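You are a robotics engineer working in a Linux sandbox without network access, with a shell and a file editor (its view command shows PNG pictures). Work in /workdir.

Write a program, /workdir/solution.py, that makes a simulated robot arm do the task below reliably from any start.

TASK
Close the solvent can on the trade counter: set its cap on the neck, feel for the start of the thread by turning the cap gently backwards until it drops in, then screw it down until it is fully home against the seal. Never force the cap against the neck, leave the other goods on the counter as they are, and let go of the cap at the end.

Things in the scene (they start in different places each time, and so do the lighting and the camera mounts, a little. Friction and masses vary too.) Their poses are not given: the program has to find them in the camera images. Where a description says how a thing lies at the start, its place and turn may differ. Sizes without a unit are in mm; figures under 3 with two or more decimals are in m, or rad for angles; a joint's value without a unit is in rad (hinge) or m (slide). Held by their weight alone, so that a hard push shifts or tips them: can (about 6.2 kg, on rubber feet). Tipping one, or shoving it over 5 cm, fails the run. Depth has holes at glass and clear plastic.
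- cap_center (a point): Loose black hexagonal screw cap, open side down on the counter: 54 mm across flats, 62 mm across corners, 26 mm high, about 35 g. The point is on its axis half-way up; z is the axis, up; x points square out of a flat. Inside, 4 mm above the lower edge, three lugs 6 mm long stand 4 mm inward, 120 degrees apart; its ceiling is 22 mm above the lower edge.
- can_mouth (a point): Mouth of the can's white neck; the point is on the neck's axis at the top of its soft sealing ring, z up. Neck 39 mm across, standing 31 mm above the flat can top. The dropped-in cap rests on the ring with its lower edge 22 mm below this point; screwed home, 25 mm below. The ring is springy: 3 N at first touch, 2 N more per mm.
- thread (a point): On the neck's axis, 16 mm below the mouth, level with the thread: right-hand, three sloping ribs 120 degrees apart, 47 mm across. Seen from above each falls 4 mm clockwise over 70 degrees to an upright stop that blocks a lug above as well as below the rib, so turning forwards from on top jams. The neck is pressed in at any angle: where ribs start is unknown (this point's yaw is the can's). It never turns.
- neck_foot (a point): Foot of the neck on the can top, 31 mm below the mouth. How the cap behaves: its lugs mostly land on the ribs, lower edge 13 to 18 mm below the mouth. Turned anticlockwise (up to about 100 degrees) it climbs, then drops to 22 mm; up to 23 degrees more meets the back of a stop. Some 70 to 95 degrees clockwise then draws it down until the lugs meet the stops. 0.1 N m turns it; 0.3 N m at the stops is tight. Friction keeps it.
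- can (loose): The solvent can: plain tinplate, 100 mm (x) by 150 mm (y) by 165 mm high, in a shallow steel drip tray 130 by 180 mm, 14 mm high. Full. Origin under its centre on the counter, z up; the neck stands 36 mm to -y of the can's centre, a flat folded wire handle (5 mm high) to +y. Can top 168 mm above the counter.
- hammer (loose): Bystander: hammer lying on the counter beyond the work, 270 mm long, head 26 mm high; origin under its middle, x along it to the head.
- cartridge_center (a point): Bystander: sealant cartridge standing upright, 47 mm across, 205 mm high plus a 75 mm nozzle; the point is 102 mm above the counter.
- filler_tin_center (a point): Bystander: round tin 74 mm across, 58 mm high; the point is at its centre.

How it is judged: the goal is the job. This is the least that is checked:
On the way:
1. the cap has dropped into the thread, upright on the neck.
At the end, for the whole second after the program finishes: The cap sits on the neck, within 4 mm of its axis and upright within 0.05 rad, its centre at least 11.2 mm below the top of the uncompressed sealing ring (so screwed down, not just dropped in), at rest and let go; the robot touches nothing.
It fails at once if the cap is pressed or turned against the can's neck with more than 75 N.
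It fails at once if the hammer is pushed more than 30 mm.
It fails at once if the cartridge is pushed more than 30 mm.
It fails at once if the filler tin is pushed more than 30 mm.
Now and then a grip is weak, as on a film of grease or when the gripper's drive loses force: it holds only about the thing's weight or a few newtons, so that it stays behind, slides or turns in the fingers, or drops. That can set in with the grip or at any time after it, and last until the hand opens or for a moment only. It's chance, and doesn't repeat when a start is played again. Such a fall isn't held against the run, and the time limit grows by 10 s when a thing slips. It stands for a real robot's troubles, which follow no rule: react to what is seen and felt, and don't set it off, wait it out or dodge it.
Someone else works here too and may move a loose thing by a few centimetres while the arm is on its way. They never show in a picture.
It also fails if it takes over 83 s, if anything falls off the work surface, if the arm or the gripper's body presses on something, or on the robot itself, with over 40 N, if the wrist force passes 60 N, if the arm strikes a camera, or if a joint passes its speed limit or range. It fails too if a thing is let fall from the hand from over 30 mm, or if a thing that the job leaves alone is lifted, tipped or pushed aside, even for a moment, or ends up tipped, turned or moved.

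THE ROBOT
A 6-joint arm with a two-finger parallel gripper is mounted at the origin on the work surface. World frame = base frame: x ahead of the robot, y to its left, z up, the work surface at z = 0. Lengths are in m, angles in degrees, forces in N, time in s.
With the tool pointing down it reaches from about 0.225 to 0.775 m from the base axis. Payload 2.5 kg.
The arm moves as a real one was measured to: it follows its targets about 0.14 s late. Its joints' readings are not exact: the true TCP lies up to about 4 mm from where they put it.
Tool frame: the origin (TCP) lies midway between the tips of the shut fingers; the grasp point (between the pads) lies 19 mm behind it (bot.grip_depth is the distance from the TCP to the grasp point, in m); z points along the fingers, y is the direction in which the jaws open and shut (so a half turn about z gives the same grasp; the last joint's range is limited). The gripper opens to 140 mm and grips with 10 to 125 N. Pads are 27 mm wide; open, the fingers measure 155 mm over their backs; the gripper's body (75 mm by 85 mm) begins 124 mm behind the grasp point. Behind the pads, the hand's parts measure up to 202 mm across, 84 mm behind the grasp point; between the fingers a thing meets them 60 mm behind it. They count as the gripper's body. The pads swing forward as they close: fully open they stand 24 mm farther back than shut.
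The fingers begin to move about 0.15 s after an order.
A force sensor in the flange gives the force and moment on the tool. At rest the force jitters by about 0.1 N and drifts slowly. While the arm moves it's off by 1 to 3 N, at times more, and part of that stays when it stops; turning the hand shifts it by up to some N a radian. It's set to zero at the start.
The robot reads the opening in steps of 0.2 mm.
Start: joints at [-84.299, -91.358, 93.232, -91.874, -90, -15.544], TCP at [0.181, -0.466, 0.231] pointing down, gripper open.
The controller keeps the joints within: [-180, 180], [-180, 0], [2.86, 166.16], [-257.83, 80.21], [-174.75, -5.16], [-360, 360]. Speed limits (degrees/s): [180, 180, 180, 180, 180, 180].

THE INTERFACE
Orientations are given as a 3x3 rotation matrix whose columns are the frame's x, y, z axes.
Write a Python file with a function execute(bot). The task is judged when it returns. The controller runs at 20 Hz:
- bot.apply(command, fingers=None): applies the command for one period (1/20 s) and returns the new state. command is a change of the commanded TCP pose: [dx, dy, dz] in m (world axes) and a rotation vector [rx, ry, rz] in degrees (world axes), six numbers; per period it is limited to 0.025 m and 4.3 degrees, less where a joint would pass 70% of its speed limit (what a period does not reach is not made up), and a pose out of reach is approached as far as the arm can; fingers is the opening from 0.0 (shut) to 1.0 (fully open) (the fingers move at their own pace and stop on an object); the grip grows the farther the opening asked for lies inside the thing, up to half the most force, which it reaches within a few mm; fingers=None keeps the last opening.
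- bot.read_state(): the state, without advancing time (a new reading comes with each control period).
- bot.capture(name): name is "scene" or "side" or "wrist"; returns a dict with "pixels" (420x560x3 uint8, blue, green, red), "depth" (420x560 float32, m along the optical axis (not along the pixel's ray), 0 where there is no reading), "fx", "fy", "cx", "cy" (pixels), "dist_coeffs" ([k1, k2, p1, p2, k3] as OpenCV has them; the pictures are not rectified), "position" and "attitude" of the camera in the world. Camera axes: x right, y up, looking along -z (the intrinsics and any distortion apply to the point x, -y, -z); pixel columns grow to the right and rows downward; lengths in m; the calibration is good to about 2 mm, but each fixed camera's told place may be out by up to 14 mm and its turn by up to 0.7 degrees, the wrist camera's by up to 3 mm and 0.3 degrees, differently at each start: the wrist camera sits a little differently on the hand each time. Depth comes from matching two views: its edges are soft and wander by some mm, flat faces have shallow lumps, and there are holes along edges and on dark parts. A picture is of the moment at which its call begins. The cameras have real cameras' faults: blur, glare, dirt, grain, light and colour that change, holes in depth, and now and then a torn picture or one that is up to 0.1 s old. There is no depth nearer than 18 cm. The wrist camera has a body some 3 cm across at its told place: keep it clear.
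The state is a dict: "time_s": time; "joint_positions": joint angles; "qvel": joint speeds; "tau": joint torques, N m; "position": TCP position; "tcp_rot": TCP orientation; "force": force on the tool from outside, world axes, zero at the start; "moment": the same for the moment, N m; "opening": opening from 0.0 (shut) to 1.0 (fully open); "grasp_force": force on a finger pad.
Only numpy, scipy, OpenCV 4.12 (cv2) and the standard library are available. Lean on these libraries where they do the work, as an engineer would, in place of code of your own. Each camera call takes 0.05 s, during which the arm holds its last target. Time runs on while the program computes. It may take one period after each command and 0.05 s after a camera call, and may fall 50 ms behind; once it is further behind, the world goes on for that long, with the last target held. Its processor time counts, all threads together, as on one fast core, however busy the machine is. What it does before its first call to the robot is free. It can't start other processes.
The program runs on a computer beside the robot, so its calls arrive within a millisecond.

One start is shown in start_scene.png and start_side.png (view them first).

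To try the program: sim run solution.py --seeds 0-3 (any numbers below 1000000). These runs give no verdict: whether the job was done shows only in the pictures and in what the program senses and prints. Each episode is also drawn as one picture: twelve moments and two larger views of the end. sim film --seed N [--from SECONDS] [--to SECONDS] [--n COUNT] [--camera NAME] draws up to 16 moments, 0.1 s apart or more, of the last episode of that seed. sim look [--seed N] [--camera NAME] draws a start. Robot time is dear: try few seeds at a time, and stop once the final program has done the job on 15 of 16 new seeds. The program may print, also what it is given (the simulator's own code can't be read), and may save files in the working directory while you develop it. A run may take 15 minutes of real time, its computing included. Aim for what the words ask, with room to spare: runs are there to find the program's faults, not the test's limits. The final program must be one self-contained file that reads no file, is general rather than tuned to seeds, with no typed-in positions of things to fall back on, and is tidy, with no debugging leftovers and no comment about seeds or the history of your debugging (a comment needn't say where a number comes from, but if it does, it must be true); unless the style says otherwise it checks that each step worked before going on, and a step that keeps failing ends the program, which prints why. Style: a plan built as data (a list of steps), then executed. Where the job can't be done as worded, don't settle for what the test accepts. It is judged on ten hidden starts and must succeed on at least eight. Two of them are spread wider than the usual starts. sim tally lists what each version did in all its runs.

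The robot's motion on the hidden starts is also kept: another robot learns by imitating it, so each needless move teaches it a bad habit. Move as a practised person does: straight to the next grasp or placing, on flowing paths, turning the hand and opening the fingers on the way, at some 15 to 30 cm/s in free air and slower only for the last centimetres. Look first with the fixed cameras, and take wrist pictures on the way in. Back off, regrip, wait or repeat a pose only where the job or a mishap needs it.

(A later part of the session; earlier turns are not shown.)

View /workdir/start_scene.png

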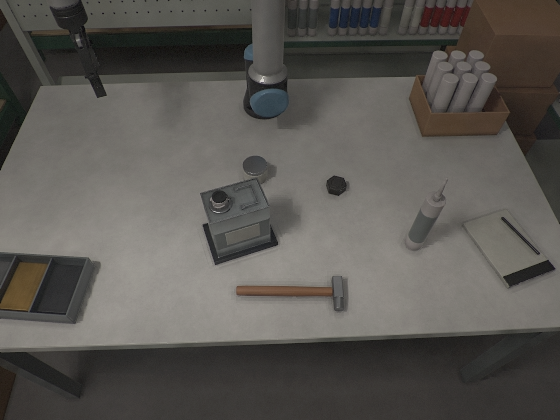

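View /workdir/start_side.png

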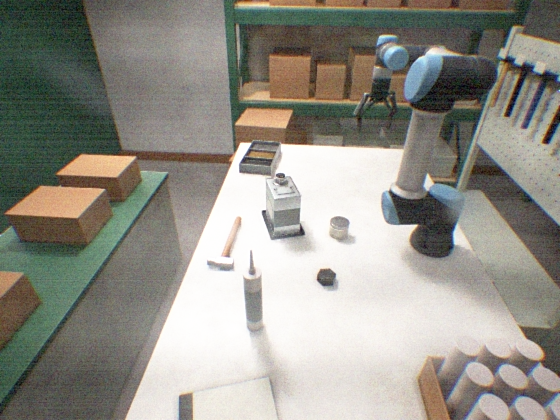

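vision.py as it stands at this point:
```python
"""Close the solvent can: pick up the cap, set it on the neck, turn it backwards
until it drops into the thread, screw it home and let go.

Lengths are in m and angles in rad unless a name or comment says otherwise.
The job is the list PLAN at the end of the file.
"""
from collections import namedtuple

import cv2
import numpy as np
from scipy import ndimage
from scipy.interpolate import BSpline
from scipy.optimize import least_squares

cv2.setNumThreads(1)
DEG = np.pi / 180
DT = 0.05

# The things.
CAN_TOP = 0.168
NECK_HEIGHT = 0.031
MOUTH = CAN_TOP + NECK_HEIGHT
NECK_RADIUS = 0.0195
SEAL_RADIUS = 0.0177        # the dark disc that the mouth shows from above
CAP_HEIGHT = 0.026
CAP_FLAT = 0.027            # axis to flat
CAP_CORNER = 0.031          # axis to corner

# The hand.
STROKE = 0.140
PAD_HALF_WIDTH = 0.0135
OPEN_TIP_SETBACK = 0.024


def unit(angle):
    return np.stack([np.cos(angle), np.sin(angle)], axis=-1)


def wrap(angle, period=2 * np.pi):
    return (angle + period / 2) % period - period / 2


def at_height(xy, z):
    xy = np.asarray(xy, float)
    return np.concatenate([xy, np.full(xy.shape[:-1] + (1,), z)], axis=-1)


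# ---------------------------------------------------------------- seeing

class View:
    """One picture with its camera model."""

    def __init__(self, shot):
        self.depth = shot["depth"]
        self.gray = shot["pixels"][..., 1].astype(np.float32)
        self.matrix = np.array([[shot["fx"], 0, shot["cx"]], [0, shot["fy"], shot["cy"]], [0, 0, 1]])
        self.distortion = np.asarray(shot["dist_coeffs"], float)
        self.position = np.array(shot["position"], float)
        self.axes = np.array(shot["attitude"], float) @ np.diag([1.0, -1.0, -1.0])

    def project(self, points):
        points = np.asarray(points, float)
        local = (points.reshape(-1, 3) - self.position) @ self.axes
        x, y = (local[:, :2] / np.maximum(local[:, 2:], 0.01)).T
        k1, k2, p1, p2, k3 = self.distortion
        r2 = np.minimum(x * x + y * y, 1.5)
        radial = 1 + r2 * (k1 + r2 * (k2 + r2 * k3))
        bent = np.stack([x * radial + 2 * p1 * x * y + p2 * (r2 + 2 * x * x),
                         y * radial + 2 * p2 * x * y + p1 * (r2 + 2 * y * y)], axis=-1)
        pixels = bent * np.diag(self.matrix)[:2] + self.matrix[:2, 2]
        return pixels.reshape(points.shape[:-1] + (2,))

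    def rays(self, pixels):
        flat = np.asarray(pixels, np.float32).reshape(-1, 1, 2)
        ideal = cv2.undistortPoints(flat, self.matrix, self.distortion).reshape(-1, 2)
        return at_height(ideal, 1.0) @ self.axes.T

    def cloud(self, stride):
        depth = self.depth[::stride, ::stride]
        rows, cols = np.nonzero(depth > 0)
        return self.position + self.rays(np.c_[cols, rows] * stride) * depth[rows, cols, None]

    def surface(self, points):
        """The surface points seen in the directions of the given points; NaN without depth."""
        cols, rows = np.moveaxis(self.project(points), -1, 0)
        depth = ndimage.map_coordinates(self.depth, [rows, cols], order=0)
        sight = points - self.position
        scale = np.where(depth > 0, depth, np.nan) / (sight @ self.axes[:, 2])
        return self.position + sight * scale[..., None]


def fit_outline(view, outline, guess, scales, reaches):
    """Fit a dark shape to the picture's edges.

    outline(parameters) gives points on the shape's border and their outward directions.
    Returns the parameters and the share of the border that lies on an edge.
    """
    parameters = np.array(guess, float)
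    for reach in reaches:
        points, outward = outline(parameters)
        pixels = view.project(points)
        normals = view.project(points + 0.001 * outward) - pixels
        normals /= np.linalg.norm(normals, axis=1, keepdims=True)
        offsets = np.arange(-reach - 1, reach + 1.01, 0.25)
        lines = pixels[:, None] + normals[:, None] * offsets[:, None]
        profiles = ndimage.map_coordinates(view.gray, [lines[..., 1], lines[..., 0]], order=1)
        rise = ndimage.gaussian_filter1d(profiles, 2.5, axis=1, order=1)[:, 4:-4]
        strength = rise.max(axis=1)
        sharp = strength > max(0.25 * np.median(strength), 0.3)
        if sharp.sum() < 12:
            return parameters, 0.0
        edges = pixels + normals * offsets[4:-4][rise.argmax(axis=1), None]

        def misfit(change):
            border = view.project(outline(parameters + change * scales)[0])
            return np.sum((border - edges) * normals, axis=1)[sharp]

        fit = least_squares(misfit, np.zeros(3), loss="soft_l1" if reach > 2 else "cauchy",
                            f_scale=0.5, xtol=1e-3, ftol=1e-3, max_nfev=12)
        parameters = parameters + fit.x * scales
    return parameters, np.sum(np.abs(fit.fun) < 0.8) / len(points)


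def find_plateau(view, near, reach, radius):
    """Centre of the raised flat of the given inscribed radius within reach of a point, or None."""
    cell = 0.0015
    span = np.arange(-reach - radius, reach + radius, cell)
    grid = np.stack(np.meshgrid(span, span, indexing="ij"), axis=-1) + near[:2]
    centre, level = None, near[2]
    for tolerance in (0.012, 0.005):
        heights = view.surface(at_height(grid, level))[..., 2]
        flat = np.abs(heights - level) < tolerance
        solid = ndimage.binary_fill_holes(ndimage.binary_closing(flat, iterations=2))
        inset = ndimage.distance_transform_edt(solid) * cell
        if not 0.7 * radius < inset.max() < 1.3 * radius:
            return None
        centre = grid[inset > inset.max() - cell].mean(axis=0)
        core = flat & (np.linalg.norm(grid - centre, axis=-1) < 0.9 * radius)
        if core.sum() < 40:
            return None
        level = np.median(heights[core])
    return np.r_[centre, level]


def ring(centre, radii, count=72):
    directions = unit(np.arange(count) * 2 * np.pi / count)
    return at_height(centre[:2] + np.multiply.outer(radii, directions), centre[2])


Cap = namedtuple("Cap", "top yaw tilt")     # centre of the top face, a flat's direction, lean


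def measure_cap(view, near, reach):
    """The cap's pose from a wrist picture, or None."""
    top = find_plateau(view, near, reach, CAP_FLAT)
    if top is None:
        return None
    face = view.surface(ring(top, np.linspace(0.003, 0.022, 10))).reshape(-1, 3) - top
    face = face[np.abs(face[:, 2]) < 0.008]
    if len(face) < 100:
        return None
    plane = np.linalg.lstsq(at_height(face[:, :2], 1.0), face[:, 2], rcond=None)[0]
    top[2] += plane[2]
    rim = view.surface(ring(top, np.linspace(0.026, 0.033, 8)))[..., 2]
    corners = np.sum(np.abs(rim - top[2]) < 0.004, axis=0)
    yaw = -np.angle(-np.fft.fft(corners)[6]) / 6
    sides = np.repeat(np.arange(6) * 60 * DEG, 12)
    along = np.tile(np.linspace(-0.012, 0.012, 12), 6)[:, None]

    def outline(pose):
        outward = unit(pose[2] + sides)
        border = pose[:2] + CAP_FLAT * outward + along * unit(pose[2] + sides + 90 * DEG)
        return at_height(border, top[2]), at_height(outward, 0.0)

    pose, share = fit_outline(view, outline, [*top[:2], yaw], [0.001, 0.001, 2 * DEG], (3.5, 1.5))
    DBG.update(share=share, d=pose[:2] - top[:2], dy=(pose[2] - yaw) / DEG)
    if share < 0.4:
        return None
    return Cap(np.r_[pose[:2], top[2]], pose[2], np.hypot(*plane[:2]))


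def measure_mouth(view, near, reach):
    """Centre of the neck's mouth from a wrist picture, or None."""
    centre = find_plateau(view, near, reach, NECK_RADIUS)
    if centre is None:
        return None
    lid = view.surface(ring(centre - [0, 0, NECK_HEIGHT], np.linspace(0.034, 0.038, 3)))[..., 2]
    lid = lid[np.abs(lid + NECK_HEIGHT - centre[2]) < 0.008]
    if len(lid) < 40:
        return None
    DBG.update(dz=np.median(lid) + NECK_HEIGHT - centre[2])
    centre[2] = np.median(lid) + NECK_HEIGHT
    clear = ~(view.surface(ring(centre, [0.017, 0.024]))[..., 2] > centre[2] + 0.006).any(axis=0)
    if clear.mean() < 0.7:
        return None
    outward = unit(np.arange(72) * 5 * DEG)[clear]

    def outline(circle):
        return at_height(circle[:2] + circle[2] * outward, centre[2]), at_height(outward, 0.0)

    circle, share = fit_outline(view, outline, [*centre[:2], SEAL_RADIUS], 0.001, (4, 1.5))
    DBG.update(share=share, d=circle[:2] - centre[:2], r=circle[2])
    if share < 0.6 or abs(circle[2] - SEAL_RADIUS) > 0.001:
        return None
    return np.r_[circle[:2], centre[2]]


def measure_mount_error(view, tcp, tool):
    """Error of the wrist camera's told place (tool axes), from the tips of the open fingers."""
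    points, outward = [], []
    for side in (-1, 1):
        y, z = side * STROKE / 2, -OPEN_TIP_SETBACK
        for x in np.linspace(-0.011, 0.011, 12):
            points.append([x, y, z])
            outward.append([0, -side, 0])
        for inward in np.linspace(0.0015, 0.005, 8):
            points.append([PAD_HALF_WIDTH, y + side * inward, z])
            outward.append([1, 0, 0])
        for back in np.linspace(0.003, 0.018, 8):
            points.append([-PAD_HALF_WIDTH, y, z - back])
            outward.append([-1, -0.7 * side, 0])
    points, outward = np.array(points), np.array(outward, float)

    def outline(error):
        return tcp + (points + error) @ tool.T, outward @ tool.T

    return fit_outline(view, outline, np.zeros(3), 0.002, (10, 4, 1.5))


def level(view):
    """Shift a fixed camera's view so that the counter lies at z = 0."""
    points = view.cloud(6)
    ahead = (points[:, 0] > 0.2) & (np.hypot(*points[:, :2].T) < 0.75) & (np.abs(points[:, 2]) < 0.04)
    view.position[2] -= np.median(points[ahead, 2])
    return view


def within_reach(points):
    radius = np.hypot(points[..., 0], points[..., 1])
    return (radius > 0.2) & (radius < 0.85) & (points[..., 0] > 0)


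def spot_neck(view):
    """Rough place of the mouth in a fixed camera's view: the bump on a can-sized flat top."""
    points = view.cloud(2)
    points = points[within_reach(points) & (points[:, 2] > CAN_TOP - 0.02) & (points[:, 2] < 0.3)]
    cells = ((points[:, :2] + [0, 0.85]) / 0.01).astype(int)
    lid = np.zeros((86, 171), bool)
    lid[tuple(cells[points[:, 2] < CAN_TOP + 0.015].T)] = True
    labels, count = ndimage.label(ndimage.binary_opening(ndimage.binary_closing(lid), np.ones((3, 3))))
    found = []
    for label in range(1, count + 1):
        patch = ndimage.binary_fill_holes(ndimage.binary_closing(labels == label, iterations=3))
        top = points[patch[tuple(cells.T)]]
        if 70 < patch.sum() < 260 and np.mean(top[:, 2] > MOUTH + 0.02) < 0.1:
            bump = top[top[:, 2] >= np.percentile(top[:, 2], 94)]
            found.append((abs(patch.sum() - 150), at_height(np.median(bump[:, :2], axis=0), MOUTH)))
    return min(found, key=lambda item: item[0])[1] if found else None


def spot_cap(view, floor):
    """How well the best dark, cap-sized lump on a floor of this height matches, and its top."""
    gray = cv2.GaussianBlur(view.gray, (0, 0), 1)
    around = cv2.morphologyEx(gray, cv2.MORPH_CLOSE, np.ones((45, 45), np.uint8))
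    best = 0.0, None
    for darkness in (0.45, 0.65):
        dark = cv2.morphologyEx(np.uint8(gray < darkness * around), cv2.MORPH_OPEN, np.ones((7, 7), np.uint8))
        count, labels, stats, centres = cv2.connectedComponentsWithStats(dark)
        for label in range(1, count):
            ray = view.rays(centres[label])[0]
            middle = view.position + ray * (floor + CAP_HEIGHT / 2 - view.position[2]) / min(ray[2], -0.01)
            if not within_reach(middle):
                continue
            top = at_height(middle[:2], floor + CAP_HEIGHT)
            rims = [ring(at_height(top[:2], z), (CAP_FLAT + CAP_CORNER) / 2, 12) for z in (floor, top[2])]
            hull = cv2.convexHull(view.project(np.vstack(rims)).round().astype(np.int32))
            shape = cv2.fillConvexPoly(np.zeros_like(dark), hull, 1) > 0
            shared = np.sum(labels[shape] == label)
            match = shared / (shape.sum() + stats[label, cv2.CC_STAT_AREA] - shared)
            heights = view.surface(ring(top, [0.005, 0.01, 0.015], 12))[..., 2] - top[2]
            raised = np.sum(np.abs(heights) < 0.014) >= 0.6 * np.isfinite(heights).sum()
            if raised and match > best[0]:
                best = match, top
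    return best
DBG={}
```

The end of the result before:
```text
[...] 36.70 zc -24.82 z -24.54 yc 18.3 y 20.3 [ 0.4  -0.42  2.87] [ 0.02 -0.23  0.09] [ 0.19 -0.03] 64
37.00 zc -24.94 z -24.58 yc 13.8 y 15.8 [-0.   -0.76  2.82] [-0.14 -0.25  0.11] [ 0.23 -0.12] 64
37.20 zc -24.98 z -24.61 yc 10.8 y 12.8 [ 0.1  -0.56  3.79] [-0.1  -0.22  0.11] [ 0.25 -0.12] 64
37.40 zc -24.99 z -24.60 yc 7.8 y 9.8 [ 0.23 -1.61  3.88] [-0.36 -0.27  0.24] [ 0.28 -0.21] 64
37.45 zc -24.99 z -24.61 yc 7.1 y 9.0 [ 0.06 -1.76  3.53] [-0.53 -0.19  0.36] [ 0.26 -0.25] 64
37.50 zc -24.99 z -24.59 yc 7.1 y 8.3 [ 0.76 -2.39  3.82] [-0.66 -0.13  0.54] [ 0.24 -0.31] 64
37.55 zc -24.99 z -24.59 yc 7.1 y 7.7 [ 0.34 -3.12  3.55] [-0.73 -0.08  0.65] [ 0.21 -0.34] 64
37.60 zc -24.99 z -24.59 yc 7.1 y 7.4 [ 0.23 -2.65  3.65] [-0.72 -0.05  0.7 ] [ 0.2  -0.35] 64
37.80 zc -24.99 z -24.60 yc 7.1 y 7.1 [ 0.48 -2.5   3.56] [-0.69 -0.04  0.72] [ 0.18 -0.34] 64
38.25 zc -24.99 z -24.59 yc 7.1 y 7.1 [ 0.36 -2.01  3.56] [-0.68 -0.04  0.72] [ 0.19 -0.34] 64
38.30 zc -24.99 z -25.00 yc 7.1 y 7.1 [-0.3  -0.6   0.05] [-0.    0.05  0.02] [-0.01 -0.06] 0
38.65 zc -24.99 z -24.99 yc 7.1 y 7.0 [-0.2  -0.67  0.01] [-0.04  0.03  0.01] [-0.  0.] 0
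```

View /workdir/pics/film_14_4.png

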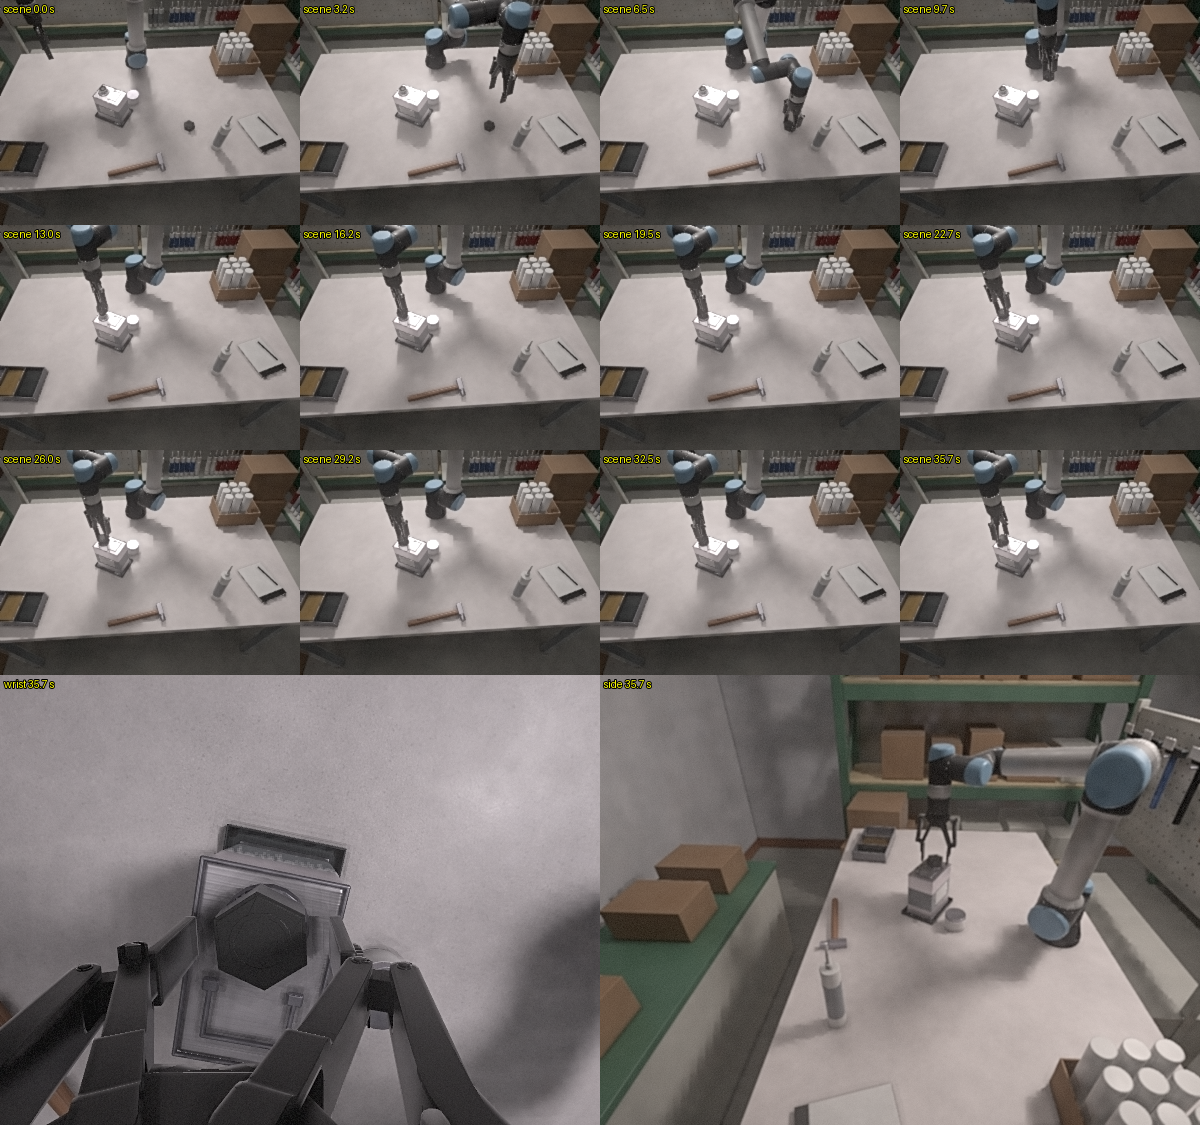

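```bash
cd /workdir; python3 - <<'E'
import re
s=open('vision.py').read()
s='\n'.join(l for l in s.split('\n') if 'DBG' not in l)
s=s.replace("from scipy.optimize import least_squares\n","from scipy.optimize import least_squares\nfrom scipy.stats import siegelslopes\n")
s=s.replace("OPEN_TIP_SETBACK = 0.024\n",'''OPEN_TIP_SETBACK = 0.024
FLANGE_ARM = 0.244          # force sensor to fingertips
WIDE, SHUT = 0.084, 0.040   # openings asked for beside the cap and on it
GRIP_DEPTH = 0.0225         # TCP below the cap's top
UP = np.array([0.0, 0.0, 1.0])
# Boxes around the hand: lowest height above the TCP, then centre and half size along tool x and y.
HAND_BOXES = [(0.0, 0.0, 0.0, 0.014, 0.055), (0.05, 0.0, 0.0, 0.022, 0.095),
              (0.14, 0.0, 0.0, 0.045, 0.06), (0.20, 0.073, 0.024, 0.02, 0.02)]

# Depths of the cap's lower edge below the mouth.
ON_RIBS = 0.0105            # a cap that stops short of this has caught on the mouth
DROPPED = 0.0195            # deeper than any rib holds it
HOME = 0.025
DEEPEST = 0.0265
''')
open('part1.py','w').write(s.rstrip()+'\n')
E
cat > part2.py <<'E'


# ---------------------------------------------------------------- moving

class Setback(Exception):
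    """A step did not work; the kind selects the remedy in PLAN."""

    def __init__(self, kind, why):
        super().__init__(why)
        self.kind = kind


class Hand:
    """The gripper, pointing down, commanded by TCP position and by the heading of tool x."""

    def __init__(self, bot):
        self.bot = bot
        self.state = bot.read_state()
        self.target = self.position
        self.target_yaw = np.arctan2(self.tool[1, 0], self.tool[0, 0])
        self.mount_error = np.zeros(3)
        self.zero = np.zeros(6)

    @property
    def time(self):
        return self.state["time_s"]

    @property
    def position(self):
        return np.array(self.state["position"], float)

    @property
    def tool(self):
        return np.array(self.state["tcp_rot"], float)

    @property
    def yaw(self):
        return self.target_yaw + wrap(np.arctan2(self.tool[1, 0], self.tool[0, 0]) - self.target_yaw)

    @property
    def width(self):
        return self.state["opening"] * STROKE

    @property
    def wrench(self):
        return np.r_[self.state["force"], self.state["moment"]] - self.zero

    def step(self, position, yaw, width=None):
        move = position - self.target
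        move *= min(1.0, 0.024 / max(np.linalg.norm(move), 1e-9))
        turn = np.clip(yaw - self.target_yaw, -4.2 * DEG, 4.2 * DEG)
        fingers = None if width is None else width / STROKE
        self.state = self.bot.apply(np.r_[move, 0.0, 0.0, turn / DEG], fingers)
        self.target = self.target + move
        self.target_yaw += turn

    def hold(self, seconds, width=None):
        for _ in range(round(seconds / DT)):
            self.step(self.target, self.target_yaw, width)

    def look(self):
        """A wrist picture, with the TCP position and the tool axes at that moment."""
        self.state = self.bot.read_state()
        position, tool = self.position, self.tool
        view = View(self.bot.capture("wrist"))
        view.position -= tool @ self.mount_error
        self.state = self.bot.read_state()
        return view, position, tool

    def glide(self, controls, yaw=None, width=None, ease=2.5, watch=None, guard=None, every=3):
        """Follow a smooth curve, turning on the way.

        ease is the speed allowed per metre still to go. watch(remaining) is called every few periods
        and may return a better goal (x, y, z, yaw), which is blended in. guard() is called each period.
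        """
        path, lengths = curve(controls)
        start_yaw = self.target_yaw
        yaw = start_yaw if yaw is None else yaw
        remaining = lengths[-1] - lengths
        speeds = np.minimum.reduce([np.sqrt(0.02 ** 2 + 2 * 0.7 * lengths), 0.015 + ease * remaining,
                                    np.full_like(lengths, 0.28)])
        times = np.r_[0, np.cumsum(np.diff(lengths) / speeds[1:])]
        turn_time = max(0.6 * times[-1], 1.5 * abs(yaw - start_yaw) / (65 * DEG), DT)
        times *= max(1.0, turn_time / max(times[-1], 1e-6))
        goal = np.r_[path[-1], yaw]
        wanted, smoothed, shift = np.zeros((3, 4))
        clock, last, count = 0.0, self.time - DT, 0
        while True:
            count += 1
            left = np.interp(clock, times, remaining)
            picture_due = watch is not None and count % every == 0
            now = self.time + (DT / 2 if picture_due else 0.0)
            elapsed, last = min(now - last, 2 * DT), now
            blend = 1 - np.exp(-elapsed * np.array([9.0, 9.0, 9.0, 6.0]))
            smoothed += blend * (wanted - smoothed)
            shift += blend * (smoothed - shift)
            behind = np.linalg.norm((wanted - shift) * [1, 1, 1, CAP_CORNER])
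            clock += elapsed * np.clip(2.0 - behind / (0.004 + 0.15 * max(left - 0.03, 0.0)), 0.15, 1.0)
            share = min(clock / turn_time, 1.0)
            self.step(np.array([np.interp(clock, times, axis) for axis in path.T]) + shift[:3],
                      start_yaw + (yaw - start_yaw) * share ** 2 * (3 - 2 * share) + shift[3], width)
            if guard:
                guard()
            if clock >= times[-1] and behind < 0.0005:
                return
            better = watch(left) if picture_due else None
            if better is not None:
                wanted = better - goal


def curve(controls):
    """Points along the B-spline of a control polygon, and the distance travelled to each."""
    degree = min(3, len(controls) - 1)
    knots = np.r_[np.zeros(degree), np.linspace(0, 1, len(controls) - degree + 1), np.ones(degree)]
    path = BSpline(knots, np.array(controls), degree)(np.linspace(0, 1, 200))
    return path, np.r_[0, np.cumsum(np.linalg.norm(np.diff(path, axis=0), axis=1) + 1e-9)]


def arch(low, tail, obstacles):
    """Control points of the lowest clear curve that rises straight from low and ends along tail."""
    far = tail[0]
    best = None
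    for cruise in (MOUTH + 0.055, MOUTH + 0.14):
        for share in (0.7, 0.45, 0.2, 0.05):
            knee = np.clip(cruise - 0.18 * share, low[2] + 0.07, None)
            controls = [low, low + 0.06 * UP, at_height(low[:2], knee),
                        at_height(low[:2] + share * (far - low)[:2], max(cruise, knee)), *tail]
            path = curve(controls)[0][::4]
            away = [np.linalg.norm((path - end)[:, :2], axis=1) > 0.03 for end in (low, tail[-1])]
            offsets = obstacles - path[away[0] & away[1], None]
            girth = np.interp(offsets[..., 2], [-0.03, -0.015, 0.03, 0.09], [-0.05, 0.07, 0.08, 0.12])
            room = np.min(np.linalg.norm(offsets[..., :2], axis=-1) - girth, initial=1.0)
            if room > 0.015:
                return controls
            if best is None or room > best[0] + 0.01:
                best = room, controls
    return best[1]


def hand_room(obstacles, tcp, yaw):
    """Least sideways gap between the obstacles and the hand at this pose."""
    local = (obstacles[:, :2] - tcp[:2]) @ np.stack([unit(yaw), unit(yaw - 90 * DEG)], axis=1)
    room = 1.0
    for bottom, *box in HAND_BOXES:
        gaps = np.abs(local[obstacles[:, 2] > tcp[2] + bottom + 0.008] - box[:2]) - box[2:]
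        room = np.min(gaps.max(axis=1), initial=room)
    return room


# ---------------------------------------------------------------- the job

class Job:
    """What is known so far, and the steps that act on it."""

    def __init__(self, bot):
        self.bot = bot
        self.hand = Hand(bot)
        self.cap = None             # centre of the cap's top while it is out of the hand
        self.mouth = None
        self.obstacles = None
        self.held = None            # centre of the cap's top in tool axes while it is in the hand
        self.held_width = None
        self.axis = None            # commanded place of the cap's axis on the neck
        self.screwed = 0.0          # clockwise turn since the cap dropped in

    # -- finding and picking up

    def calibrate(self):
        for _ in range(3):
            error, share = measure_mount_error(*self.hand.look())
            if share > 0.5 and np.abs(error).max() < 0.007:
                self.hand.mount_error += error
                return
        print("Fingertips not seen clearly: using the wrist camera's told place.")

    def survey(self):
        views = [level(View(self.bot.capture(name))) for name in ("scene", "side")]
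        self.hand.state = self.bot.read_state()
        if self.mouth is None:
            self.mouth = next((mouth for mouth in map(spot_neck, views) if mouth is not None), None)
        if self.mouth is None:
            raise Setback("unseen", "the can is not in the fixed cameras' pictures")
        match, cap = next((found for found in (spot_cap(view, 0.0) for view in views) if found[0] > 0.72), (0, None))
        if cap is None:
            raise Setback("unseen", "no upright cap in the fixed cameras' pictures")
        self.cap = cap
        if self.obstacles is None:
            points = np.vstack([view.cloud(2) for view in views])
            own = (np.linalg.norm((points - self.hand.position)[:, :2], axis=1) < 0.15) & (points[:, 2] > 0.1)
            loose = np.linalg.norm((points - cap)[:, :2], axis=1) < 0.06
            points = points[within_reach(points) & ~own & ~loose & (points[:, 2] > 0.018) & (points[:, 2] < 0.3)]
            cells, counts = np.unique(np.round(points / 0.012).astype(int), axis=0, return_counts=True)
            points = cells[counts > 1] * 0.012
            slim = (points[:, 2] > 0.19) & (np.linalg.norm((points - self.mouth)[:, :2], axis=1) > 0.14)
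            points[slim, 2] = 0.28      # the cartridge's nozzle is too thin to show in depth
            self.obstacles = points

    def facing_neck(self, place, yaw, slack):
        """The heading nearest yaw at which the wrist camera leads the way from place to the neck."""
        towards = (self.mouth - place)[:2]
        aside = wrap(yaw - np.arctan2(towards[1], towards[0]))
        return yaw - aside + np.clip(aside, -slack, slack)

    def grasp_pose(self, cap, yaw):
        """TCP position and heading that take the cap by two flats, with room and with little turning."""
        tcp = cap.top - GRIP_DEPTH * UP
        nearest = yaw + wrap(cap.yaw + 90 * DEG - yaw, 60 * DEG)
        options = nearest + np.arange(-2, 3) * 60 * DEG
        costs = [abs(option - yaw) + 60 * max(0.0, 0.025 - hand_room(self.obstacles, tcp, option))
                 for option in options]
        return np.r_[tcp, options[np.argmin(costs)]]

    def reach(self):
        hand = self.hand
        goal = np.r_[self.cap - GRIP_DEPTH * UP, self.facing_neck(self.cap, hand.target_yaw, 25 * DEG)]
        across = np.linalg.norm((hand.target - goal[:3])[:2])
        if across > 0.12:
            controls = arch(goal[:3], [hand.target], self.obstacles)[::-1]
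        else:
            above = at_height(goal[:2], min(hand.target[2], goal[2] + 0.1))
            above[2] = max(above[2], goal[2] + 0.07)
            controls = [hand.target, at_height(hand.target[:2], max(hand.target[2], above[2])), above,
                        goal[:3] + 0.05 * UP, goal[:3]]
        sightings = []

        def watch(remaining):
            nonlocal goal
            if remaining > 0.42:
                return None
            cap = measure_cap(hand.look()[0], self.cap, 0.07)
            if cap is not None:
                sightings.append((hand.time, cap.top))
                self.cap = np.median([top for _, top in sightings[-3:]], axis=0)
                if remaining > 0.03:
                    goal = self.grasp_pose(cap._replace(top=self.cap), goal[3])
                else:
                    goal = np.r_[self.cap - GRIP_DEPTH * UP, self.square_to(cap, goal[3])]
            if remaining < 0.07 and (not sightings or hand.time - sightings[-1][0] > 0.7):
                raise Setback("unseen", "the cap is not under the hand")
            return goal

        hand.glide(controls, goal[3], WIDE, ease=3.0, watch=watch, every=4)

    @staticmethod
    def square_to(cap, yaw):
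        return yaw + wrap(cap.yaw + 90 * DEG - yaw, 60 * DEG)

    def see_cap(self, near, reach):
        for _ in range(3):
            cap = measure_cap(self.hand.look()[0], near, reach)
            if cap is not None:
                return cap
        return None

    def grip(self):
        """Close on the cap that lies between the open fingers, squaring up first if need be."""
        hand = self.hand
        cap = self.see_cap(self.cap, 0.05)
        if cap is None:
            raise Setback("unseen", "the cap is not between the fingers")
        self.cap = cap.top
        tcp, yaw = cap.top - GRIP_DEPTH * UP, self.square_to(cap, hand.target_yaw)
        miss = np.linalg.norm((tcp - hand.target)[:2])
        if miss > 0.012:
            raise Setback("moved", "the cap has been moved")
        if miss > 0.001 or abs(tcp[2] - hand.target[2]) > 0.002 or abs(yaw - hand.target_yaw) > 2 * DEG:
            hand.glide([hand.target, tcp], yaw, ease=5.0)
        hand.hold(0.4, SHUT)
        self.held = (cap.top - hand.position) @ hand.tool * [1, 0, 1]
        self.held_width = hand.width
        if not self.firm() or not 0.048 < hand.width < 0.0535:
            raise Setback("slack", f"poor grip: {hand.state['grasp_force']:.0f} N at {hand.width * 1e3:.1f} mm")

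    def firm(self):
        return self.hand.state["grasp_force"] > 25 and self.hand.width < self.held_width + 0.002

    def check_not_lost(self):
        if self.hand.width < 0.046:
            raise Setback("lost", "the cap has left the fingers")

    def see_held(self, view, position, tool):
        """The cap's top in tool axes, and its lean; None if it is not seen in the fingers."""
        for slide in (0.0, 0.012):
            cap = measure_cap(view, position + tool @ self.held - slide * UP, 0.012)
            if cap is not None:
                return (cap.top - position) @ tool, cap.tilt
        return None

    # -- carrying

    def over_mouth(self, centre, yaw, height):
        """TCP position that puts the middle of the cap's lower edge this high above centre."""
        offset = self.held[0] * unit(yaw) + self.held[1] * unit(yaw - 90 * DEG)
        return at_height(centre[:2] - offset, self.mouth[2] + height + CAP_HEIGHT + self.held[2])

    def carry(self):
        hand = self.hand
        start = hand.target
        yaw = self.facing_neck(start, hand.target_yaw, 55 * DEG)
        hover = self.over_mouth(self.mouth, yaw, 0.008)
        back = (start - hover) * [1, 1, 0]
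        back /= np.linalg.norm(back)
        tail = [hover + 0.07 * back + 0.036 * UP, hover + 0.025 * UP, hover]
        controls = arch(start, tail, self.obstacles) if start[2] < MOUTH else [start, *tail]
        mouths, holds = [], []

        def guard():
            self.check_not_lost()
            if not self.firm() and hand.position[2] < start[2] + 0.08 < MOUTH:
                raise Setback("slack", "the grip has gone weak while lifting")

        def watch(remaining):
            if remaining > 0.26:
                return None
            view, position, tool = hand.look()
            seen = self.see_held(view, position, tool)
            if seen is not None:
                holds.append(np.r_[seen])
                *held, lean = np.median(holds[-5:], axis=0)
                self.held = np.array(held) * [1, 0, 1]
                if len(holds) > 2 and lean > 4 * DEG:
                    raise Setback("slack", "the cap hangs askew in the fingers")
            mouth = measure_mouth(view, self.mouth, 0.06)
            if mouth is not None:
                mouths.append(np.r_[mouth, np.linalg.norm((mouth - position)[:2])])
                self.mouth = settle_mouth(np.array(mouths))
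            if remaining < 0.03 and (len(mouths) < 2 or mouths[-1][3] > 0.1):
                raise Setback("unseen", "the neck was not seen on the way in")
            return np.r_[self.over_mouth(self.mouth, yaw, 0.008), yaw]

        hand.glide(controls, yaw, ease=1.4, watch=watch, guard=guard, every=2)
        TRACE(mouths, holds)

    # -- working on the neck

    @property
    def depth(self):
        """How far the held cap's lower edge is below the mouth."""
        return self.mouth[2] - (self.hand.position[2] - self.held[2] - CAP_HEIGHT)

    def work(self, sink, turn):
        """One period of sinking (m/s) and turning (rad/s) about the cap's axis, giving way sideways."""
        hand = self.hand
        moment = hand.wrench[3:]
        push = np.array([-moment[1], moment[0]]) / FLANGE_ARM
        size = max(np.linalg.norm(push), 1e-6)
        self.axis = self.axis + push / size * min(0.0005 * max(size - 0.8, 0.0), 0.003) * DT
        yaw = hand.target_yaw + turn * DT
        position = self.over_mouth(self.axis, yaw, -DEEPEST)
        position[2] = max(position[2], hand.target[2] - sink * DT)
        hand.step(position, yaw)
        if np.linalg.norm(hand.wrench[:3]) > 30 or abs(hand.wrench[5]) > 1.0:
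            raise Setback("jammed", "the cap is being forced")

    def check_firm(self):
        if not self.firm():
            raise Setback("slack", "the grip has gone weak on the neck")

    def check_seated_in_hand(self):
        seen = next(filter(None, (self.see_held(*self.hand.look()) for _ in range(3))), None)
        if seen is None or abs(seen[0][2] - self.held[2]) > 0.0012 or abs(seen[0][2] + GRIP_DEPTH) > 0.006:
            raise Setback("slack", "the cap has slid in the fingers")

    def set_on_neck(self):
        hand = self.hand
        self.axis, self.screwed = self.mouth[:2], 0.0
        readings = []
        hand.zero = hand.zero + hand.wrench
        while self.depth < 0.0 and hand.wrench[2] < 5:
            self.check_not_lost()
            hand.step(hand.target - 0.015 * DT * UP, hand.target_yaw)
            readings.append(hand.wrench)
        if readings and hand.wrench[2] < 5:
            hand.zero = hand.zero + np.mean(readings[-5:], axis=0)
        while self.depth < DROPPED and hand.wrench[2] < 3:
            self.check_not_lost()
            if self.depth > ON_RIBS:
                self.check_firm()
            self.work(0.009, 0.0)
        if self.depth < DROPPED:
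            self.work((hand.target[2] - hand.position[2] + 0.0003) / DT, 0.0)
        if self.depth < ON_RIBS:
            raise Setback("blocked", f"the cap caught on the mouth, {self.depth * 1e3:.1f} mm down")

    def find_thread(self):
        """Turn backwards under light pressure, pausing whenever the cap is free to sink."""
        hand = self.hand
        start_yaw, start_time = hand.target_yaw, hand.time
        turn, torques = 0.0, [hand.wrench[5]] * 10
        while self.depth < DROPPED:
            self.check_firm()
            if hand.target_yaw - start_yaw > 150 * DEG or hand.time - start_time > 14:
                raise Setback("jammed", "the cap does not drop into the thread")
            force = hand.wrench[2]
            torques.append(hand.wrench[5])
            if torques[-1] < np.median(torques[-20:]) - 0.2:
                for _ in range(8):      # against the back of a stop: ease off it
                    self.work(0.001, -20 * DEG)
                turn, torques = 0.0, [hand.wrench[5]] * 10
            turn += 0.5 * (np.interp(force, [1.8, 4.0, 12.0, 18.0], [0, 28, 28, 0]) * DEG - turn)
            sink = np.interp(force, [1.0, 2.5, 5.5, 20.0], [0.007, 0.0012, 0.0, -0.005])
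            self.work(sink - 0.002 * turn, turn)
        while hand.wrench[2] < 2.8 and self.depth < 0.0225:
            self.check_firm()
            self.work(0.004, 0.0)
        self.check_seated_in_hand()

    def screw_home(self):
        """Turn forwards, following the thread down, until the torque rises at the stops."""
        hand = self.hand
        turn, torques = 0.0, [hand.wrench[5]] * 10
        while torques[-1] < np.median(torques[-25:]) + 0.16:
            self.check_firm()
            if self.screwed > 130 * DEG:
                raise Setback("jammed", "the cap turns without meeting the stops")
            turn += 0.35 * (np.interp(self.screwed / DEG, [48, 64], [35, 10]) * DEG - turn)
            self.screwed += turn * DT
            follow = np.interp(self.screwed / DEG, [10, 25, 55, 65], [0.0, 0.003, 0.003, 0.0]) * turn
            self.work(np.clip(0.0004 * (4.0 - hand.wrench[2]), -0.004, 0.004) + follow, -turn)
            torques.append(hand.wrench[5])
        running = np.median(torques[-25:])
        hand.hold(0.2)
        for _ in range(20):
            self.check_firm()
            if hand.wrench[5] > running + 0.27:
                break
            self.work(0.0, -4 * DEG)
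        else:
            raise Setback("snagged", "the resistance gave way again")
        self.check_seated_in_hand()
        if self.depth < HOME - 0.002:
            raise Setback("jammed", f"the cap is tight at only {self.depth * 1e3:.1f} mm")

    def let_go(self):
        hand = self.hand
        self.open_hand()
        cap = self.see_cap(self.cap, 0.012)
        if cap is None:
            raise Setback("unseen", "the cap is not seen on the neck")
        depth = self.mouth[2] - cap.top[2] + CAP_HEIGHT
        if depth < HOME - 0.002 or cap.tilt > 0.05:
            raise Setback("slack", f"let go, the cap is {depth * 1e3:.1f} mm down and leans {cap.tilt:.2f} rad")
        hand.glide([hand.target, hand.target + 0.07 * UP], ease=5.0)
        hand.hold(0.15)
        print(f"Cap screwed home and let go, its lower edge {depth * 1e3:.1f} mm below the mouth.")

    # -- remedies

    def open_hand(self):
        hand = self.hand
        self.cap = hand.position + hand.tool @ self.held
        hand.hold(0.35, WIDE)

    def regrip_on_neck(self):
        hand = self.hand
        self.open_hand()
        hand.zero = hand.zero + hand.wrench
        self.grip()
        self.axis = (hand.target + hand.tool @ self.held)[:2]

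    def put_down(self):
        """Lower the cap to where it was picked up and open the fingers."""
        hand = self.hand
        hand.hold(0.15)
        self.check_not_lost()
        seen = self.see_held(*hand.look())
        if seen is not None:
            self.held = seen[0]
        elif hand.position[2] < self.cap[2] + 0.02:
            self.held = np.array([0.0, 0.0, hand.position[2] - self.cap[2]])
        rest = self.cap + (self.held[2] + 0.002) * UP
        if np.linalg.norm((hand.target - rest)[:2]) > 0.03:
            over = at_height(rest[:2], max(hand.target[2], MOUTH + 0.06))
            hand.glide([hand.target, at_height(hand.target[:2], over[2]), over, over, rest], guard=self.check_not_lost)
        elif hand.target[2] > rest[2]:
            hand.glide([hand.target, rest], ease=4.0, guard=self.check_not_lost)
        self.open_hand()

    def search(self):
        """Rise clear and look for the cap below the hand: on the counter, on the can or on the neck."""
        hand = self.hand
        rise = max(MOUTH + 0.08 - hand.target[2], 0.0) if hand.target[2] > 0.12 else 0.06
        hand.glide([hand.target, hand.target + rise * UP], width=WIDE, ease=5.0)
        hand.hold(0.2)
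        view, position, _ = hand.look()
        for height in (CAP_HEIGHT, CAN_TOP + CAP_HEIGHT, MOUTH + 0.012, MOUTH + 0.024):
            for reach in (0.06, 0.16):
                cap = measure_cap(view, at_height(position[:2], height), reach) if height < position[2] else None
                if cap is not None:
                    self.cap = cap.top
                    return
        self.survey()

    def back_off(self):
        """Lift the cap off the neck and draw back to where the wrist camera sees the mouth."""
        hand = self.hand
        above = at_height(hand.target[:2], self.over_mouth(self.mouth, hand.target_yaw, 0.05)[2])
        hand.glide([hand.target, above, above, above - at_height(0.12 * unit(hand.target_yaw), 0.0)],
                   ease=5.0, guard=self.check_not_lost)

    def ease_back(self):
        self.screwed = max(self.screwed, 64 * DEG) if self.depth > DROPPED else 0.0


def settle_mouth(sightings):
    """The mouth's place from rows (x, y, z, distance of the hand), oldest first.

    The arm's reading errors make it drift as the hand nears, so the drift is carried on to distance zero.
    """
    latest = np.median(sightings[-3:], axis=0)
    alike = sightings[np.linalg.norm((sightings - latest)[:, :3], axis=1) < 0.004]
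    if len(alike) < 4 or np.ptp(alike[:, 3]) < 0.04:
        return latest[:3]
    slopes = np.clip([siegelslopes(axis, alike[:, 3])[0] for axis in alike[:, :3].T], -0.02, 0.02)
    return np.median((alike[:, :3] - np.outer(alike[:, 3], slopes))[-5:], axis=0)


# ---------------------------------------------------------------- the plan

# A step's remedies name, for each kind of setback, the step to go on with. The first step listed
# after "done" onward are only reached that way; each of them says which step follows it.
Step = namedtuple("Step", "name action then remedies")
PLAN = [
    Step("calibrate", Job.calibrate, "survey", {}),
    Step("survey", Job.survey, "reach", {"unseen": "survey"}),
    Step("reach", Job.reach, "grip", {"unseen": "search"}),
    Step("grip", Job.grip, "carry", {"slack": "reopen", "moved": "reach", "unseen": "search"}),
    Step("carry", Job.carry, "set on neck", {"slack": "put down", "lost": "search", "unseen": "back off"}),
    Step("set on neck", Job.set_on_neck, "find thread",
         {"blocked": "back off", "jammed": "back off", "slack": "regrip", "lost": "search"}),
    Step("find thread", Job.find_thread, "screw home", {"slack": "regrip", "jammed": "regrip"}),
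    Step("screw home", Job.screw_home, "let go", {"slack": "regrip", "jammed": "regrip", "snagged": "screw home"}),
    Step("let go", Job.let_go, None, {"slack": "regrip", "unseen": "let go"}),

    Step("reopen", Job.open_hand, "grip", {}),
    Step("put down", Job.put_down, "grip", {"lost": "search"}),
    Step("search", Job.search, "reach", {"unseen": "search"}),
    Step("back off", Job.back_off, "carry", {"lost": "search"}),
    Step("regrip", Job.regrip_on_neck, "find thread", {"slack": "regrip", "unseen": "search", "moved": "search"}),
]
MOST_SETBACKS = 4       # per step


def execute(bot):
    job = Job(bot)
    steps = {step.name: step for step in PLAN}
    setbacks = dict.fromkeys(steps, 0)
    name = PLAN[0].name
    while name is not None:
        step = steps[name]
        try:
            step.action(job)
            name = step.then
        except Setback as setback:
            print(f"{job.hand.time:.1f} s, {name}: {setback}")
            setbacks[name] += 1
            if setbacks[name] > MOST_SETBACKS or setback.kind not in step.remedies:
                print(f"Giving up: the step '{name}' keeps failing.")
                return
            name = step.remedies[setback.kind]
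E
cat > devtail.py <<'E'

import pickle as _pk
_LOG=dict(st=[],shots=[],steps=[],trace=[])
def TRACE(*a): _LOG['trace'].append(a)
class _Bot:
    def __init__(s,b): s.b=b; s.job=None
    def read_state(s): return s.b.read_state()
    def capture(s,n):
        st=s.b.read_state(); c=s.b.capture(n); _LOG['shots'].append((n,c,st)); return c
    def apply(s,c,f=None):
        st=s.b.apply(c,f); j=s.job
        _LOG['st'].append(dict(st,cmd=np.array(c),step=_LOG['steps'][-1][0],zero=j.hand.zero.copy(),depth=j.depth if j.held is not None else 0,axis=j.axis,mouth=j.mouth,tyaw=j.hand.target_yaw,target=j.hand.target))
        return st
def _wrap(step):
    def f(job):
        job.bot.job=job; job.hand.state=job.bot.read_state(); _LOG['steps'].append((step.name,round(job.hand.time,1))); step.action(job)
        if step.name in('set on neck','find thread','screw home'):
            _LOG['steps'].append(('.',f"d={job.depth*1e3:.1f} yaw={job.hand.target_yaw/DEG:.0f} ax={((job.axis-job.mouth[:2])*1e3).round(1)} F={job.hand.wrench[2]:.1f} Mz={job.hand.wrench[5]:.2f}"))
    return step._replace(action=f)
PLAN=[_wrap(s) for s in PLAN]
_ex=execute
def execute(bot):
    try: _ex(_Bot(bot))
    finally:
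        tag='%d'%(_LOG['shots'][1][1]['position'][0]*1e6%1e5)
        print(tag,' '.join(f'{a}@{b}' if a!='.' else f'[{b}]' for a,b in _LOG['steps']))
        _pk.dump(_LOG,open(f'd/r{tag}.pkl','wb'))
E
cat > mk.sh <<'E'
cat part1.py part2.py devtail.py > dev.py
cat part1.py part2.py | grep -v TRACE > solution.py
E
sh mk.sh; sim run dev.py --seeds 0-3
```

```text
seed 0: ran (19.5 s, 0.05 s of it while the program computed)
  peaks (forces smoothed over 0.04 s; joint_speed as a share of its limit): {'wrist_N': 9.01, 'joint_speed': 0.59}
  printed:
    Cap screwed home and let go, its lower edge 24.0 mm below the mouth.
    46904 calibrate@0.0 survey@0.1 reach@0.2 grip@4.0 carry@4.5 set on neck@7.6 [d=11.0 yaw=-177 ax=[-0.  0.] F=4.5 Mz=0.02] find thread@9.4 [d=21.5 yaw=-134 ax=[1.9 2. ] F=3.0 Mz=-0.04] screw home@13.7 [d=24.2 yaw=-206 ax=[1.9 2.3] F=3.5 Mz=0.53] let go@16.8
seed 1: ran (18.21 s, 0.16 s of it while the program computed)
  peaks (forces smoothed over 0.04 s; joint_speed as a share of its limit): {'wrist_N': 8.05, 'joint_speed': 0.25}
  printed:
    Cap screwed home and let go, its lower edge 23.8 mm below the mouth.
    53158 calibrate@0.0 survey@0.1 reach@0.2 grip@4.0 carry@4.4 set on neck@7.8 [d=13.4 yaw=-79 ax=[-0.  0.] F=7.1 Mz=-0.02] find thread@9.9 [d=21.4 yaw=-68 ax=[-0. -0.] F=3.3 Mz=0.01] screw home@12.2 [d=24.1 yaw=-141 ax=[ 0.1 -0.4] F=4.3 Mz=0.54] let go@15.4
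seed 2: stopped at 23.15 s: the program stopped with an error, or used up its computing time (23.15 s)
  peaks (forces smoothed over 0.04 s; joint_speed as a share of its limit): {'wrist_N': 7.45, 'joint_speed': 0.29}; upsets: ['cap was moved 19 mm at 1.9 s']
  printed:
    Traceback (most recent call last):
      File "/workdir/dev.py", line 882, in execute
        _pk.dump(_LOG,open(f'd/r{tag}.pkl','wb'))
        ~~~~~~~~^^^^^^^^^^^^^^^^^^^^^^^^^^^^^^^^^
    OSError: [Errno 27] File too large
    16.3 s, let go: let go, the cap is 22.9 mm down and leans 0.01 rad
    17.6 s, screw home: the cap is tight at only 22.9 mm
    19.1 s, screw home: the cap is tight at only 22.7 mm
    20.4 s, screw home: the cap is tight at only 22.8 mm
    21.8 s, screw home: the cap is tight at only 22.8 mm
    23.1 s, screw home: the cap is tight at only 22.8 mm
    Giving up: the step 'screw home' keeps failing.
    63649 calibrate@0.0 survey@0.1 reach@0.1 grip@3.4 carry@3.8 set on neck@7.3 [d=19.7 yaw=52 ax=[ 0.3 -0.4] F=-0.2 Mz=-0.02] find thread@10.1 [d=20.3 yaw=52 ax=[ 0.4 -0.4] F=3.8 Mz=-0.02] screw home@10.2 [d=23.0 yaw=-45 ax=[0.2 0.1] F=3.3 Mz=0.46] let go@15.9 regrip@16.3 find thread@17.1 [d=22.9 yaw=-45 ax=[ 0.2 -0. ] F=4.0 Mz=0.14] screw home@17.1 regrip@17.6 find thread@18.6 [d=22.8 yaw=-44 ax=[0.6 0.1] F=4.8 Mz=0.03] screw home@18.6 regrip@19.1 find thread@19.9 [d=22.9 yaw=-45 ax=[ 0.4 -0.2] F=4.3 Mz=0.18] screw home@19.9 regrip@20.4 find thread@21.3 [d=22.8 yaw=-44 ax=[ 0.6 -0.1] F=5.4 Mz=0.04] screw home@21.4 regrip@21.8 find thread@22.6 [d=22.8 yaw=-45 ax=[ 0.5 -0.3] F=4.6 Mz=0.18] screw home@22.6
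seed 3: ran (21.3 s)
  peaks (forces smoothed over 0.04 s; joint_speed as a share of its limit): {'wrist_N': 9.48, 'joint_speed': 0.42}; upsets: ['cap was moved 25 mm at 1.4 s']
  printed:
    3.8 s, carry: the grip has gone weak while lifting
    10.2 s, set on neck: the grip has gone weak on the neck
    11.4 s, find thread: the grip has gone weak on the neck
    Cap screwed home and let go, its lower edge 24.0 mm below the mouth.
    65475 calibrate@0.0 survey@0.1 reach@0.1 grip@3.1 carry@3.6 put down@3.8 grip@5.0 carry@5.5 set on neck@8.5 regrip@10.2 find thread@11.2 regrip@11.4 find thread@12.2 [d=20.7 yaw=121 ax=[ 0.9 -0.1] F=3.1 Mz=-0.00] screw home@15.3 [d=24.0 yaw=48 ax=[1.  0.1] F=3.9 Mz=0.44] let go@18.6
seed 0 drawn, picture: /workdir/pics/film_18_0.png
seed 1 drawn, picture: /workdir/pics/film_18_1.png
seed 2 drawn, picture: /workdir/pics/film_18_2.png
seed 3 drawn, picture: /workdir/pics/film_18_3.png
4 run
```

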